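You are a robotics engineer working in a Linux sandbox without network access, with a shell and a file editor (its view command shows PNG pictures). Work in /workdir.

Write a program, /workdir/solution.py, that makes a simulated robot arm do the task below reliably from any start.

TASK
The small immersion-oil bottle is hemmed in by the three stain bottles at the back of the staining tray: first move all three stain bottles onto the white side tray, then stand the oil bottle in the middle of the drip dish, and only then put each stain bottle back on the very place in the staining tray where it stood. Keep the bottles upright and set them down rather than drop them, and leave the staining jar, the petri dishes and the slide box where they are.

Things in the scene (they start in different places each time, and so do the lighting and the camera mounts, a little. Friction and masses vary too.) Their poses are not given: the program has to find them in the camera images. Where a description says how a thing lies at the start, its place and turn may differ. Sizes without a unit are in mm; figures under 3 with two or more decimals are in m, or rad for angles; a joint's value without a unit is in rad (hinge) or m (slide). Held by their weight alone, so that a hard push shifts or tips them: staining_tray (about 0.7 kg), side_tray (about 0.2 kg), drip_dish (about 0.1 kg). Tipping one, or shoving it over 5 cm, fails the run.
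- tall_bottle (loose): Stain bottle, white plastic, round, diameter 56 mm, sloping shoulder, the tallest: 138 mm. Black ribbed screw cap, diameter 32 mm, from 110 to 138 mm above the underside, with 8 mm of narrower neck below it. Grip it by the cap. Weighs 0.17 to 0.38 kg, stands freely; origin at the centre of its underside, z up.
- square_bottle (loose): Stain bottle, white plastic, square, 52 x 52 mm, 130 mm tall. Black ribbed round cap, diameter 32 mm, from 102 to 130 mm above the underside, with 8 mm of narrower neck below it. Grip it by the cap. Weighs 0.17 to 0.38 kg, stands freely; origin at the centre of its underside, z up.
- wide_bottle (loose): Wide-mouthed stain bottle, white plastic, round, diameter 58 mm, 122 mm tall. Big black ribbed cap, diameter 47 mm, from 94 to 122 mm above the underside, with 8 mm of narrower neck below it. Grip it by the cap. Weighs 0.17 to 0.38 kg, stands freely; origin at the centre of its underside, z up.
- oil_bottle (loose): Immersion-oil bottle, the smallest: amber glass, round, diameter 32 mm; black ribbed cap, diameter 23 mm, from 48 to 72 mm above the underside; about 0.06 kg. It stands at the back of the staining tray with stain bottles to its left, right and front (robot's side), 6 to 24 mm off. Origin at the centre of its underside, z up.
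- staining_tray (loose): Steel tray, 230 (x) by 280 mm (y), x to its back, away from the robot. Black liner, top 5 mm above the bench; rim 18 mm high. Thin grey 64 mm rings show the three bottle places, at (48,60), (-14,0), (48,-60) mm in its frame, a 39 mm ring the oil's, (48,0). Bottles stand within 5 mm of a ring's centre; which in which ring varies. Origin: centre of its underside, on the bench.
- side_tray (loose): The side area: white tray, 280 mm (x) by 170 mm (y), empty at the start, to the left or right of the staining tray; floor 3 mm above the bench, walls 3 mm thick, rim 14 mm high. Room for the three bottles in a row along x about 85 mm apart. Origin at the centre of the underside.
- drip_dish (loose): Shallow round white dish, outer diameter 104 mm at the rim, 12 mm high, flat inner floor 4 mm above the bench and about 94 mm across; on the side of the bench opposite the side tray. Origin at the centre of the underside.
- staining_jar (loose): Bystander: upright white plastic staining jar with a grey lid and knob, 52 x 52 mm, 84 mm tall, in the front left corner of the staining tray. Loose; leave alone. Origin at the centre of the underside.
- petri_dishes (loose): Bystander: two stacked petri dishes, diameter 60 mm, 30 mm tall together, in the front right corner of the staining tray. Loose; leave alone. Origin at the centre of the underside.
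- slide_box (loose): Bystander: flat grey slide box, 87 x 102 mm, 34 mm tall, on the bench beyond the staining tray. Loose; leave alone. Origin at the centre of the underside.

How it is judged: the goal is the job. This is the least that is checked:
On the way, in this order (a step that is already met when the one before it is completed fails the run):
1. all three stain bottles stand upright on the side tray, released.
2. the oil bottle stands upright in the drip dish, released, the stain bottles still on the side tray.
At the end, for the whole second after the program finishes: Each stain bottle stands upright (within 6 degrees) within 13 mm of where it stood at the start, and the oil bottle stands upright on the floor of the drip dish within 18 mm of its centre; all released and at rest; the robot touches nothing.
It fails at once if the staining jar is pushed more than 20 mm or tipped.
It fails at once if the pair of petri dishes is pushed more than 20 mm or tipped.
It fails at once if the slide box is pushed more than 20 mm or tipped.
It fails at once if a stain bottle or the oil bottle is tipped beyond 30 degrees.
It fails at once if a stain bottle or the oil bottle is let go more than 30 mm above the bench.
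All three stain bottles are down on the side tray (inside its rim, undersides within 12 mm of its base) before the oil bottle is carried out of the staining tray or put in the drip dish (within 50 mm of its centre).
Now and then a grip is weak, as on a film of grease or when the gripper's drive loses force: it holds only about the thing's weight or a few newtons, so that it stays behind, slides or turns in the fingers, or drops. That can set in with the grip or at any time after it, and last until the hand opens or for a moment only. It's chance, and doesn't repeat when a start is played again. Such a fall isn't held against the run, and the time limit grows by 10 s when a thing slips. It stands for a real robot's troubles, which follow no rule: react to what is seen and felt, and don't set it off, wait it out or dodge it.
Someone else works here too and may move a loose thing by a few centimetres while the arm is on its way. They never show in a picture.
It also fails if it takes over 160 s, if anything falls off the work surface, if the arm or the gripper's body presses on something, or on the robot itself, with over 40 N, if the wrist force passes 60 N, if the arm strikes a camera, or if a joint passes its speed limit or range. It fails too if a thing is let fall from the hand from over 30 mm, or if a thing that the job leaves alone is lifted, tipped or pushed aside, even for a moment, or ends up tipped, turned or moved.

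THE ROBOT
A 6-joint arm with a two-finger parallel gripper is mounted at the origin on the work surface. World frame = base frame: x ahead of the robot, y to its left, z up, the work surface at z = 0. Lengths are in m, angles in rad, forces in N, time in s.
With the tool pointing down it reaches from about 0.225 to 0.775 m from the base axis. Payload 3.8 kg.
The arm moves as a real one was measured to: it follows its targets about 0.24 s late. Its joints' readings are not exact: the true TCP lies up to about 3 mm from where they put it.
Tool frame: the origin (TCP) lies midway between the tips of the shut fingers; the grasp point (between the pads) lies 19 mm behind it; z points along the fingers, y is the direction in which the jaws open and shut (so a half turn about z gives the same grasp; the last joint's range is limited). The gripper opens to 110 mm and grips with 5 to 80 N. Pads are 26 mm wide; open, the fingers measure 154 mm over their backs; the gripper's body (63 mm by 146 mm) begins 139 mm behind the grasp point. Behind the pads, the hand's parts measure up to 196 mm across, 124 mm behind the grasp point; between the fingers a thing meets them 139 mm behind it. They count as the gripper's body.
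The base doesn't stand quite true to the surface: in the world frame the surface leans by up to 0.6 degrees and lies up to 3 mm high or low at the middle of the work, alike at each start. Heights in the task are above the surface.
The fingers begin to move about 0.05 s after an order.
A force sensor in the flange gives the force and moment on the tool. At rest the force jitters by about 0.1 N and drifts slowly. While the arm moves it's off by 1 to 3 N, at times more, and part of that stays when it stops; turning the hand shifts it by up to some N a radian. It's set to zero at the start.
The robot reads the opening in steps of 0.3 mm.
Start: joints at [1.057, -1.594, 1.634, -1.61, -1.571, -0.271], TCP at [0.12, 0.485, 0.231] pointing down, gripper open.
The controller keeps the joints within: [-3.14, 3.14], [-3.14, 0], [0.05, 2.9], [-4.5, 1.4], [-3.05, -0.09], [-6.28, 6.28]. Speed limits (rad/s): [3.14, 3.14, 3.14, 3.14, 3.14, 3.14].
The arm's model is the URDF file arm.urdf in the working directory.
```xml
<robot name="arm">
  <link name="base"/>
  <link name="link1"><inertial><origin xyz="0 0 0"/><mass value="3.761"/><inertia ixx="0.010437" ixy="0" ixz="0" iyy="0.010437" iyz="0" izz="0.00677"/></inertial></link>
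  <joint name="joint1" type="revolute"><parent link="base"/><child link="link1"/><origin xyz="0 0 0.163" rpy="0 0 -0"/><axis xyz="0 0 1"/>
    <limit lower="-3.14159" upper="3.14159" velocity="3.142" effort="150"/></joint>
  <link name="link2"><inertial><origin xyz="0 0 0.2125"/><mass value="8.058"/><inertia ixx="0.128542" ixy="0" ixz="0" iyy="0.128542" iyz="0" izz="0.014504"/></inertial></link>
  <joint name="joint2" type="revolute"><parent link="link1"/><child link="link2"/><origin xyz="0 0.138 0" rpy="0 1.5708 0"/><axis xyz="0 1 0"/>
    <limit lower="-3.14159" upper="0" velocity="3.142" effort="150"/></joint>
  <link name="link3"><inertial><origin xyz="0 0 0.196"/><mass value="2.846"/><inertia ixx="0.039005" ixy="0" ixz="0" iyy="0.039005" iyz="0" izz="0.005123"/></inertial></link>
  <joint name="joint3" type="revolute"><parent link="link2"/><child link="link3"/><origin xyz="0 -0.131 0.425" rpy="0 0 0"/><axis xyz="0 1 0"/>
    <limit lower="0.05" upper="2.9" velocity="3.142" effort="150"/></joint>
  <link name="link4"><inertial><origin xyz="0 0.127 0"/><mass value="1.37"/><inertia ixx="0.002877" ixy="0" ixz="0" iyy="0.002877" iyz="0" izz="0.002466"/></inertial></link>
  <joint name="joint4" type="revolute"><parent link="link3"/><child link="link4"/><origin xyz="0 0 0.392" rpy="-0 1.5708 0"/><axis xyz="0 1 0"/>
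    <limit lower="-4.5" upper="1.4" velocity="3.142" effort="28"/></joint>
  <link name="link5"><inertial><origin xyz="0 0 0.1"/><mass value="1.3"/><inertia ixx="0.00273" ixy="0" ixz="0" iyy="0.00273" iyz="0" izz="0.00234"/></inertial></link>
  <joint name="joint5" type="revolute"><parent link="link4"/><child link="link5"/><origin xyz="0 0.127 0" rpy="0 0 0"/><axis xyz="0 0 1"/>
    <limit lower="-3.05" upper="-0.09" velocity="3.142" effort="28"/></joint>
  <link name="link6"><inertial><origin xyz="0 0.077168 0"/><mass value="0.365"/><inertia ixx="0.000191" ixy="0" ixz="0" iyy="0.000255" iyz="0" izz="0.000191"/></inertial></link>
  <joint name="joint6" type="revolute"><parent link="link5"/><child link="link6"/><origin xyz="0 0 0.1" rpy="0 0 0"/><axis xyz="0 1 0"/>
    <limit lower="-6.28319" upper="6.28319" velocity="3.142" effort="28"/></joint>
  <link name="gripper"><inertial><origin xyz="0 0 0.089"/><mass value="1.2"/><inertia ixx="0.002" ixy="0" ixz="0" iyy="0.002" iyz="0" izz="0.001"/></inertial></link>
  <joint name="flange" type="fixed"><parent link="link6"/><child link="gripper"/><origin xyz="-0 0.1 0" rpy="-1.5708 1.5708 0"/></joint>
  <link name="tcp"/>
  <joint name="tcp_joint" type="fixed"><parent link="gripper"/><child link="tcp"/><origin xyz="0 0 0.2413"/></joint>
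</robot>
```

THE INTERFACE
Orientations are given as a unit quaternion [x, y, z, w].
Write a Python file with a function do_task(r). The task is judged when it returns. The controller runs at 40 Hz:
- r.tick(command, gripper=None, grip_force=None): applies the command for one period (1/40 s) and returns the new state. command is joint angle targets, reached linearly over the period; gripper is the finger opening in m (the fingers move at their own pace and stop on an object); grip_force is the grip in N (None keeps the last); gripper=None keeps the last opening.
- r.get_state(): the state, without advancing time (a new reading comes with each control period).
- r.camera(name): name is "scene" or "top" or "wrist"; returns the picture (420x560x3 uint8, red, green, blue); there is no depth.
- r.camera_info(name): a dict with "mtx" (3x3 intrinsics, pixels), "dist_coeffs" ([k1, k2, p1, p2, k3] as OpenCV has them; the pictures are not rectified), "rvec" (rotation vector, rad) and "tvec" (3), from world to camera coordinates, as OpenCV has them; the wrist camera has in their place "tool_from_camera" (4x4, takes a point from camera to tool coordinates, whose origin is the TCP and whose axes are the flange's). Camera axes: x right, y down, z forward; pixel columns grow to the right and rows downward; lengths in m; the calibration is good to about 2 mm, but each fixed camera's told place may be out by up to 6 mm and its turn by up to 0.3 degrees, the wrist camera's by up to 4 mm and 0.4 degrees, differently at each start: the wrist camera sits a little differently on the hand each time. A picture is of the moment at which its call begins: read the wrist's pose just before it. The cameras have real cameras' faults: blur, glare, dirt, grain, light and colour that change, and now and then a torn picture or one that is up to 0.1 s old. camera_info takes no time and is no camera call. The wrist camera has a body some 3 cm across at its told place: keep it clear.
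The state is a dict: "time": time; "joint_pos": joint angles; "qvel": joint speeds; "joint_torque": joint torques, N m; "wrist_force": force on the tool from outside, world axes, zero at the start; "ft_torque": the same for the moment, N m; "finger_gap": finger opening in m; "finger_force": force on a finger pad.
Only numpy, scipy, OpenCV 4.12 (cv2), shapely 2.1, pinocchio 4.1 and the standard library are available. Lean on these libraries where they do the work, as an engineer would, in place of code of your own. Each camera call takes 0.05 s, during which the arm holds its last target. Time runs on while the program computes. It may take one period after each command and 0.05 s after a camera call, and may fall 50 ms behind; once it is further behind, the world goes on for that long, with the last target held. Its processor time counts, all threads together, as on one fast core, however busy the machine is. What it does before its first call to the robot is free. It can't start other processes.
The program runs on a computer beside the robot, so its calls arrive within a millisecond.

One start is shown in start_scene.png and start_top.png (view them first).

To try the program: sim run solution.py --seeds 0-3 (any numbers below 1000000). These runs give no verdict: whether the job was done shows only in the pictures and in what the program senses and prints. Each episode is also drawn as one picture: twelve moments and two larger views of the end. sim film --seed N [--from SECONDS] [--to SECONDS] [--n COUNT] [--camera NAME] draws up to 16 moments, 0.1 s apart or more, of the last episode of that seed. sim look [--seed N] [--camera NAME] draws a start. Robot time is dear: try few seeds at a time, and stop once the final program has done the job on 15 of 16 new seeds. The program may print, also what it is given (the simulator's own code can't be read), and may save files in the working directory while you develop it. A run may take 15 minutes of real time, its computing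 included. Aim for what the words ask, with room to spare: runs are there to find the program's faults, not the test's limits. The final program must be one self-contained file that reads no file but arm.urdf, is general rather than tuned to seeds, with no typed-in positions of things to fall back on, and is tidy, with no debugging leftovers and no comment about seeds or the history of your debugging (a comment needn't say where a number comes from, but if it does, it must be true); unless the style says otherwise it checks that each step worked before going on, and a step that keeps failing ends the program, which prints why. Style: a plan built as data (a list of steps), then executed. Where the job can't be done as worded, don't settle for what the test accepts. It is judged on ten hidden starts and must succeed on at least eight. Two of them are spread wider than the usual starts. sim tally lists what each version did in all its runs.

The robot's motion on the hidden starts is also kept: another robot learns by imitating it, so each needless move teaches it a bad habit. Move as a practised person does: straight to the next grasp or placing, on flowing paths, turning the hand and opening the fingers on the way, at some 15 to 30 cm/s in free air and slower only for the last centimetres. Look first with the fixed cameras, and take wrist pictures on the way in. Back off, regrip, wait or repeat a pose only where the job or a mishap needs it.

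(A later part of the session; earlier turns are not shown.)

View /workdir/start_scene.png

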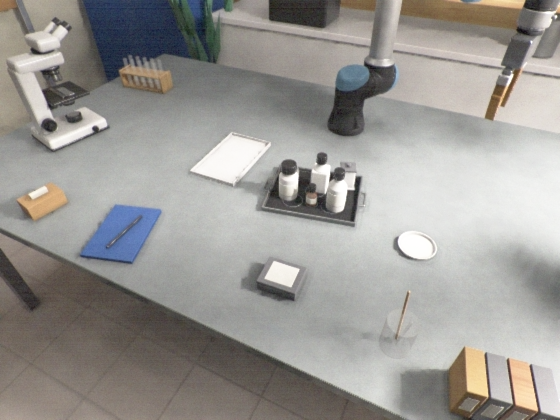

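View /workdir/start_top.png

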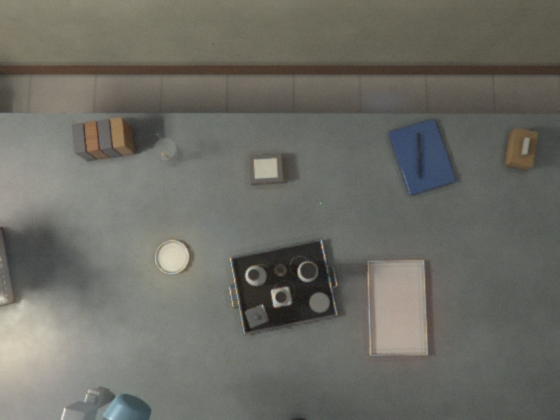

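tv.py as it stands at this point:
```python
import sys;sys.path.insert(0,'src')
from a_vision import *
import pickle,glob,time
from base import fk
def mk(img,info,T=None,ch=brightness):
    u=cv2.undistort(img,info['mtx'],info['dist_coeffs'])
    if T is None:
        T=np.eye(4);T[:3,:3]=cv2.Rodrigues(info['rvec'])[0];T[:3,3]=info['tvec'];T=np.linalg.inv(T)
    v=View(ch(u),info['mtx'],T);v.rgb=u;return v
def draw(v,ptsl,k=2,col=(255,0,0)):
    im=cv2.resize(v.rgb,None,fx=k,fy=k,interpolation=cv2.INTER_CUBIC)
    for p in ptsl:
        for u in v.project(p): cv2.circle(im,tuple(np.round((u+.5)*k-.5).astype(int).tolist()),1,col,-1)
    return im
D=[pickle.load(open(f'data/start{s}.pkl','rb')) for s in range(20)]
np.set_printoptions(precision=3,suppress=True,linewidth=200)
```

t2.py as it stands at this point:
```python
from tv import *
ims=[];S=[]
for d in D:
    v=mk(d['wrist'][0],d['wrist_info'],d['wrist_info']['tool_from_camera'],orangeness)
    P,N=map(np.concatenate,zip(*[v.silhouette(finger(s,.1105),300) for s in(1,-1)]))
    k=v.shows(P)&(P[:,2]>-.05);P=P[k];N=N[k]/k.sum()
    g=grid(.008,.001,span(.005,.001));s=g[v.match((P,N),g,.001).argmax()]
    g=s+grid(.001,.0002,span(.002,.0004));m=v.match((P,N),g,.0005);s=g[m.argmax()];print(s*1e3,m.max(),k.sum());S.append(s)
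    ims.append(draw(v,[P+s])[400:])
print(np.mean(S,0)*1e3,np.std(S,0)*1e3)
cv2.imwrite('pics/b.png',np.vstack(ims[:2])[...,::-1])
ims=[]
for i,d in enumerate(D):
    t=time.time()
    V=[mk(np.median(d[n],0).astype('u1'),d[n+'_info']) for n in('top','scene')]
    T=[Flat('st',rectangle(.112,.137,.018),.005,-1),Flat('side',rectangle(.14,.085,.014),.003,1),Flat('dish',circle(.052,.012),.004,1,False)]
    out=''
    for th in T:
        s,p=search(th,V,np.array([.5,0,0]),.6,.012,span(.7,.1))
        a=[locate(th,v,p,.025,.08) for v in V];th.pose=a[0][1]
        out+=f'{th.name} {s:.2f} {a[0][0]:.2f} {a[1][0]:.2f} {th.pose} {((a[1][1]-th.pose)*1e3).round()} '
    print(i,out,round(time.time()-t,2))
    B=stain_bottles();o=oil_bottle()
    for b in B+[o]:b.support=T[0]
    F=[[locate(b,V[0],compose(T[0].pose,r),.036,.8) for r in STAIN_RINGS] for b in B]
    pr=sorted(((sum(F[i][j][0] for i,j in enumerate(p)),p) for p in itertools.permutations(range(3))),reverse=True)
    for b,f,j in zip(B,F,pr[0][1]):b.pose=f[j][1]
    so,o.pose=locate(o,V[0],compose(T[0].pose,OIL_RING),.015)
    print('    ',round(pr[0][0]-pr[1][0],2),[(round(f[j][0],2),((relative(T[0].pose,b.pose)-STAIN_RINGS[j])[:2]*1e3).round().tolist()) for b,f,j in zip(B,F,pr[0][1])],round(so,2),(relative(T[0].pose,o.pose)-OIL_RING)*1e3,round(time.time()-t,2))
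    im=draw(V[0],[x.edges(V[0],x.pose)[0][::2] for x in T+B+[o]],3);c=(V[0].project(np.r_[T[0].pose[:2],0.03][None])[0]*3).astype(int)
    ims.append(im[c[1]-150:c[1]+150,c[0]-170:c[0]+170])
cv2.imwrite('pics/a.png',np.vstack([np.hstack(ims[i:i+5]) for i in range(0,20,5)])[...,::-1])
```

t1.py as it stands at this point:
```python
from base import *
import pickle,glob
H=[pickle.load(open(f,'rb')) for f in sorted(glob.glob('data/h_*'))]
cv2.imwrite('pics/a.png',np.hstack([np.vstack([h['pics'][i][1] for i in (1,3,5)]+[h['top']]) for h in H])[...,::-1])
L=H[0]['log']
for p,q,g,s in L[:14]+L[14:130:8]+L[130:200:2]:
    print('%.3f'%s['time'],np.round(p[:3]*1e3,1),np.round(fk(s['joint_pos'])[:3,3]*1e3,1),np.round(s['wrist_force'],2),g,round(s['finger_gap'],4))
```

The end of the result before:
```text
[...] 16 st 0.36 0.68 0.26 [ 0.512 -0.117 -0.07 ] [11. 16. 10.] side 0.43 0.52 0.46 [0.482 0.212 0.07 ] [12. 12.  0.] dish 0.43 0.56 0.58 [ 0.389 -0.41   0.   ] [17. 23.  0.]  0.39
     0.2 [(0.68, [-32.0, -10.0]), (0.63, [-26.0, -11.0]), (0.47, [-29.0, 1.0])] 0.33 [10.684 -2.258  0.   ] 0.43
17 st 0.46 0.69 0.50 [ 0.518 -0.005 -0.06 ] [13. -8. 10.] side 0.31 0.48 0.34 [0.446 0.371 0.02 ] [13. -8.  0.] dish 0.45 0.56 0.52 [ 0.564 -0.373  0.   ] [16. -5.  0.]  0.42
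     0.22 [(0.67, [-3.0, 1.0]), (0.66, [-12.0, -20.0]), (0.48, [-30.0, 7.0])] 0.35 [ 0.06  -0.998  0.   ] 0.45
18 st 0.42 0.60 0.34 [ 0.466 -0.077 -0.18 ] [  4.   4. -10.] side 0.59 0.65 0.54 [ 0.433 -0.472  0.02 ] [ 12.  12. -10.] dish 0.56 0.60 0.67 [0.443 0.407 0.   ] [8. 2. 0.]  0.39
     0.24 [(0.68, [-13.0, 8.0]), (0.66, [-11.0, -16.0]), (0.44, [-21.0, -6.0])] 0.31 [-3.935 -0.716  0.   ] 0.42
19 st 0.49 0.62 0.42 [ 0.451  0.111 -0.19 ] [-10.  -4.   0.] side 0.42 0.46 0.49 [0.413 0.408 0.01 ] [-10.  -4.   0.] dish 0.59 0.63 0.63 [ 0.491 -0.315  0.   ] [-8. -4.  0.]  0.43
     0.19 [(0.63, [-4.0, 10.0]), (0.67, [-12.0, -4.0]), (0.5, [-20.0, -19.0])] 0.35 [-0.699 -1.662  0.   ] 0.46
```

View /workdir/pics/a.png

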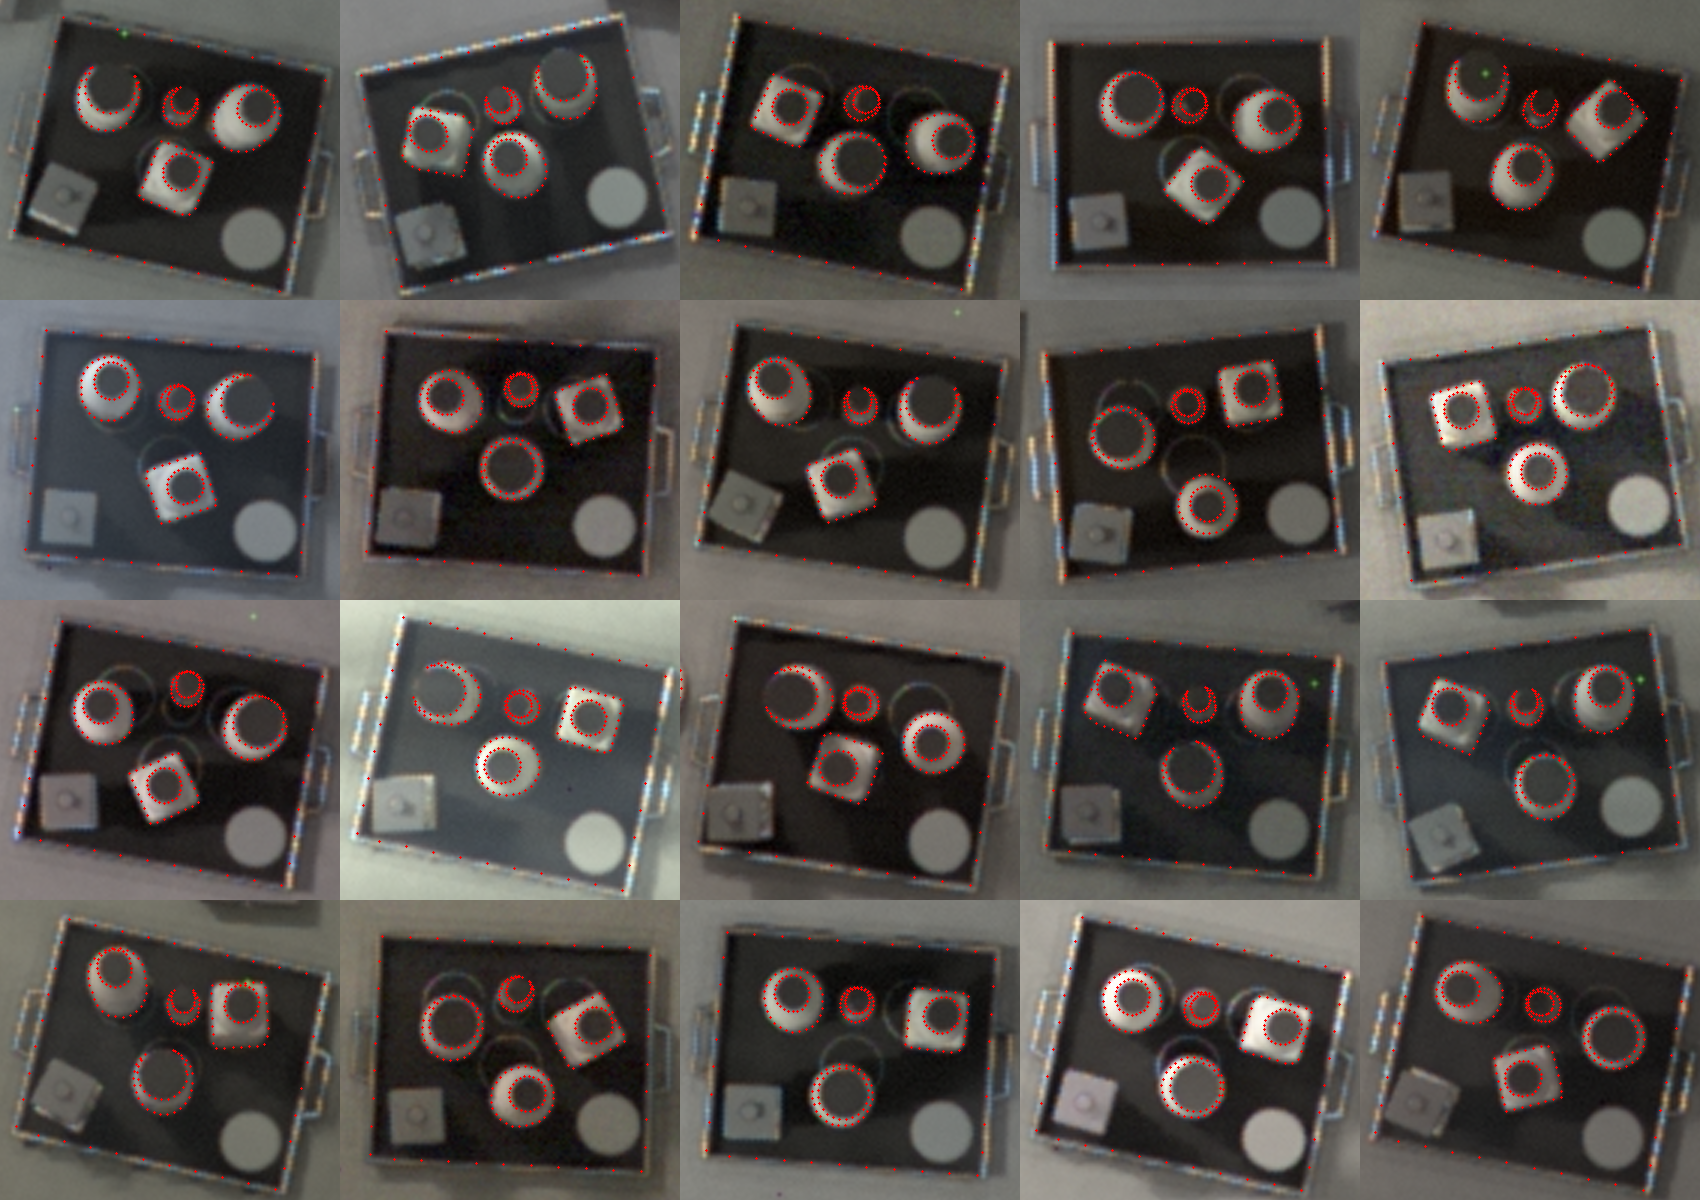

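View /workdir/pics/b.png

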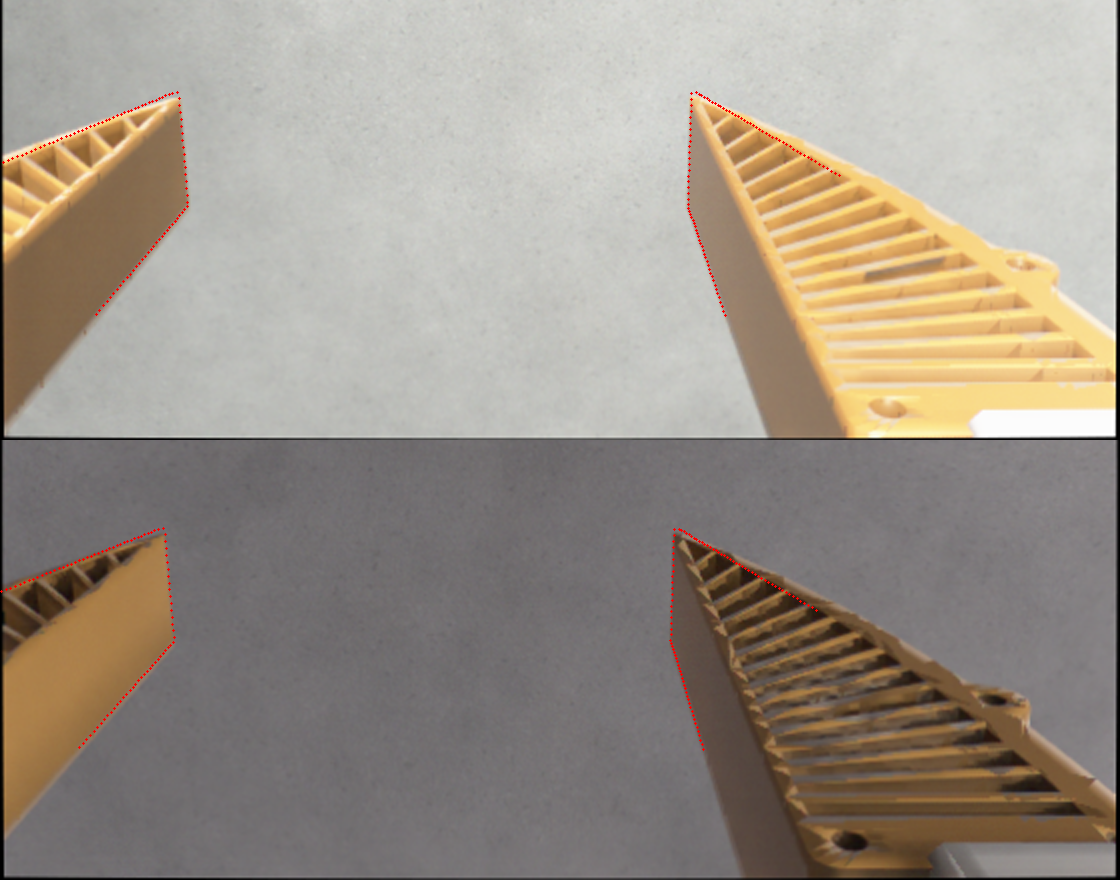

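```bash
cd /workdir; cat > t3.py <<'E'
from tv import *
def fing(side,gap,w,sl,t0,w2): return np.array([[x*ww, side*(gap/2+t), -b] for x in (-1,1) for b,t,ww in ((0,0,w),(0,t0,w),(.12,0,w2),(.12,sl,w2))])
def cal(v,par):
    P,N=map(np.concatenate,zip(*[v.silhouette(fing(s,.1105,*par),300) for s in(1,-1)]))
    k=v.shows(P)&(P[:,2]>-.05);P=P[k];N=N[k]/k.sum()
    g=grid(.007,.001,span(.004,.002));s=g[v.match((P,N),g,.001).argmax()]
    g=s+grid(.001,.00025,span(.002,.0005));m=v.match((P,N),g,.0005);return m.max(),s+0*s if 0 else g[m.argmax()]
V=[mk(d['wrist'][0],d['wrist_info'],d['wrist_info']['tool_from_camera'],orangeness) for d in D]
R=[]
for par in itertools.product((.012,.0125,.013),(.046,.052,.058,.064),(.001,.002),(.012,.013,.014)):
    r=[cal(v,par) for v in V];R.append((np.mean([a for a,b in r]),par,np.mean([b for a,b in r],0)*1e3))
R.sort(key=lambda r:-r[0])
for r in R[:8]:print(r)
H=[pickle.load(open(f,'rb')) for f in sorted(glob.glob('data/h_*'))]
ims=[]
for h in H:
    i=h['info'];T=i['tool_from_camera'].copy();T[:3,3]-=cal(mk(h['pics'][0][1],i,T,orangeness),R[0][1])[1]
    tr=Flat('st',rectangle(.112,.137,.018),.005,-1,pose=h['tr']);B=stain_bottles()+[oil_bottle()]
    W=[]
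    for s,im in h['pics'][1:]:
        F=fk(s['joint_pos']);v=mk(im,i,F@T);W.append(v)
        for sd in(1,-1):v.hide(fing(sd,s['finger_gap'],*R[0][1])@F[:3,:3].T+F[:3,3])
    for b in B:b.support=tr;b.pose=locate(b,W[4],compose(tr.pose,np.array([.03,0,0])),.09,.8)[1]
    for v,(s,_) in zip(W,h['pics'][1:]):
        t=time.time();r=[locate(b,v,b.pose,.04,.05) for b in B+[tr]]
        print(' '.join(f'{a:.2f} {(p[:2]*1e3).round(1)}' for a,p in r),round(time.time()-t,3),(fk(s['joint_pos']+s['qvel']*.01)-fk(s['joint_pos']))[:3,3]*100)
        if v in (W[3],W[5]):ims.append(draw(v,[b.edges(v,p)[0] for b,(a,p) in zip(B+[tr],r)]+[v.silhouette(put(b.body,p)+[0,0,.005],60)[0] for b,(a,p) in zip(B,r)])[200:750,100:1100])
    print()
cv2.imwrite('pics/a.png',np.vstack([np.hstack(ims[i:i+2]) for i in (0,2,4)])[...,::-1])
from scipy.optimize import least_squares
from scipy.signal import lfilter
for h in H:
    t=np.array([l[3]['time'] for l in h['log']]);Q=np.array([l[1] for l in h['log']]);M=np.array([l[3]['joint_pos'] for l in h['log']]);tt=np.arange(t[0],t[-1],.001)
    t2=np.c_[t-.025+1e-5,t].ravel();
    for j in (0,1,2,3,5):
        q2=np.c_[np.r_[Q[0,j],Q[:-1,j]],Q[:,j]].ravel()
        def f(p):
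            u=np.interp(tt-p[0],t2,q2)-Q[0,j]
            for ta in p[1:]:a=np.exp(-.001/ta);u=lfilter([1-a],[1,-a],u)
            return np.interp(t,tt,u)+Q[0,j]-M[:,j]
        r=least_squares(f,[.05,.12,.04],bounds=(.001,1));print(j,r.x,abs(r.fun).max().round(4),end=' | ')
    print()
E
OMP_NUM_THREADS=1 python3 t3.py
```

View /workdir/pics/a.png

```text
(np.float32(0.5868514), (0.0125, 0.058, 0.002, 0.013), array([ 1.775,  0.163, -1.2  ]))
(np.float32(0.585886), (0.0125, 0.058, 0.002, 0.012), array([ 1.638,  0.187, -1.15 ]))
(np.float32(0.5854643), (0.0125, 0.058, 0.001, 0.013), array([ 1.487,  0.2  , -1.075]))
(np.float32(0.58497834), (0.012, 0.058, 0.002, 0.014), array([ 1.538,  0.237, -1.   ]))
(np.float32(0.5836029), (0.012, 0.058, 0.002, 0.013), array([ 1.45 ,  0.225, -0.9  ]))
(np.float32(0.5830354), (0.0125, 0.064, 0.001, 0.012), array([ 1.663,  0.225, -1.2  ]))
(np.float32(0.5827565), (0.0125, 0.058, 0.001, 0.014), array([ 1.525,  0.163, -1.35 ]))
(np.float32(0.58205616), (0.0125, 0.058, 0.002, 0.014), array([ 1.813,  0.137, -1.45 ]))
0.32 [568.3 118.7] 0.42 [592.3 193.2] 0.25 [591.8 181.7] 0.24 [631.8 130.7] 0.21 [584. 119.] 0.018 [ 0.242 -0.141 -0.02 ]
0.34 [567.8 117.7] 0.31 [595.8 194.7] 0.20 [583.3 194.7] 0.33 [628.8 132.7] 0.35 [582.5 121.5] 0.019 [ 0.156 -0.09  -0.013]
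0.17 [566.8 118.2] 0.42 [591.3 194.7] 0.19 [580.8 194.7] 0.42 [629.8 131.7] 0.43 [582.5 122.5] 0.019 [ 0.001 -0.     0.   ]
0.12 [566.3 118.2] 0.37 [591.3 194.7] 0.20 [580.8 194.7] 0.41 [629.8 131.7] 0.42 [584.5 123. ] 0.023 [ 0.    -0.    -0.001]
0.45 [566.3 118.2] 0.38 [591.3 194.2] 0.23 [582.3 197.2] 0.31 [630.8 131.7] 0.49 [584. 122.] 0.015 [-0.002 -0.002 -0.001]
0.37 [566.3 118.2] 0.27 [590.3 193.7] 0.19 [590.8 205.7] 0.40 [629.8 132.2] 0.37 [585. 121.] 0.02 [ 0.002 -0.001  0.001]

0.16 [ 546.8 -120.2] 0.18 [ 545.3 -123.7] 0.41 [626.3 -54.2] 0.13 [622.8 -94.2] 0.19 [ 577.5 -135.5] 0.016 [ 0.254 -0.28  -0.019]
0.22 [ 551.3 -127.7] 0.25 [ 553.3 -126.7] 0.20 [630.8 -69.7] 0.27 [ 626.3 -140.7] 0.25 [ 574.5 -132. ] 0.014 [ 0.163 -0.18  -0.015]
0.08 [ 582.8 -123.2] 0.13 [ 554.3 -128.7] 0.47 [629.3 -62.7] 0.45 [ 623.8 -135.7] 0.36 [ 577. -127.] 0.014 [ 0.001 -0.001 -0.   ]
0.13 [ 534.3 -122.7] 0.13 [ 553.8 -129.7] 0.48 [629.3 -62.7] 0.46 [ 624.3 -135.7] 0.33 [ 576.  -132.5] 0.014 [ 0.    -0.    -0.002]
0.19 [ 550.3 -129.2] 0.37 [ 548.3 -128.2] 0.51 [629.3 -62.2] 0.34 [ 624.3 -136.7] 0.30 [ 577.5 -124.5] 0.012 [-0.002 -0.001 -0.   ]
0.18 [ 547.3 -126.7] 0.32 [ 547.8 -128.7] 0.39 [629.3 -62.7] 0.44 [ 623.8 -136.2] 0.30 [ 577.5 -126.5] 0.016 [ 0.001 -0.002  0.   ]

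0.27 [490.  -53.2] 0.29 [490.5 -57.2] 0.26 [ 439.5 -112.2] 0.10 [504.5 -90.2] 0.19 [ 456.5 -129.5] 0.014 [ 0.192 -0.275 -0.02 ]
0.26 [489.5 -49.2] 0.32 [489.  -48.2] 0.26 [ 441.  -121.2] 0.21 [ 502.5 -130.2] 0.26 [ 450. -123.] 0.013 [ 0.123 -0.177 -0.014]
0.33 [492.5 -54.2] 0.48 [490.5 -53.2] 0.26 [ 440.5 -117.7] 0.30 [ 499.  -130.7] 0.40 [ 451. -120.] 0.013 [ 0.001 -0.001  0.   ]
0.29 [492.5 -54.2] 0.47 [490.  -52.7] 0.21 [ 441.  -117.7] 0.31 [ 499.  -130.2] 0.36 [ 451. -120.] 0.015 [ 0.    -0.    -0.001]
0.27 [491.  -55.7] 0.36 [490.5 -53.2] 0.45 [ 440.5 -118.2] 0.22 [ 501.  -131.2] 0.44 [ 453.5 -119.5] 0.011 [-0.002 -0.001  0.   ]
0.12 [498.5 -53.7] 0.22 [490.5 -53.2] 0.31 [ 441.  -118.7] 0.32 [ 500.  -130.2] 0.32 [ 454. -120.] 0.016 [ 0.002 -0.001  0.   ]

0 [0.046 0.12  0.064] 0.0003 | 1 [0.044 0.119 0.067] 0.0002 | 2 [0.043 0.122 0.066] 0.0001 | 3 [0.037 0.12  0.074] 0.0001 | 5 [0.039 0.121 0.07 ] 0.0001 | 
0 [0.045 0.121 0.065] 0.0004 | 1 [0.045 0.119 0.066] 0.0002 | 2 [0.043 0.122 0.066] 0.0003 | 3 [0.037 0.119 0.075] 0.0002 | 5 [0.039 0.121 0.07 ] 0.0001 | 
0 [0.044 0.12  0.067] 0.0003 | 1 [0.045 0.12  0.065] 0.0003 | 2 [0.043 0.122 0.065] 0.0003 | 3 [0.037 0.118 0.075] 0.0002 | 5 [0.039 0.121 0.07 ] 0.0001 |
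```

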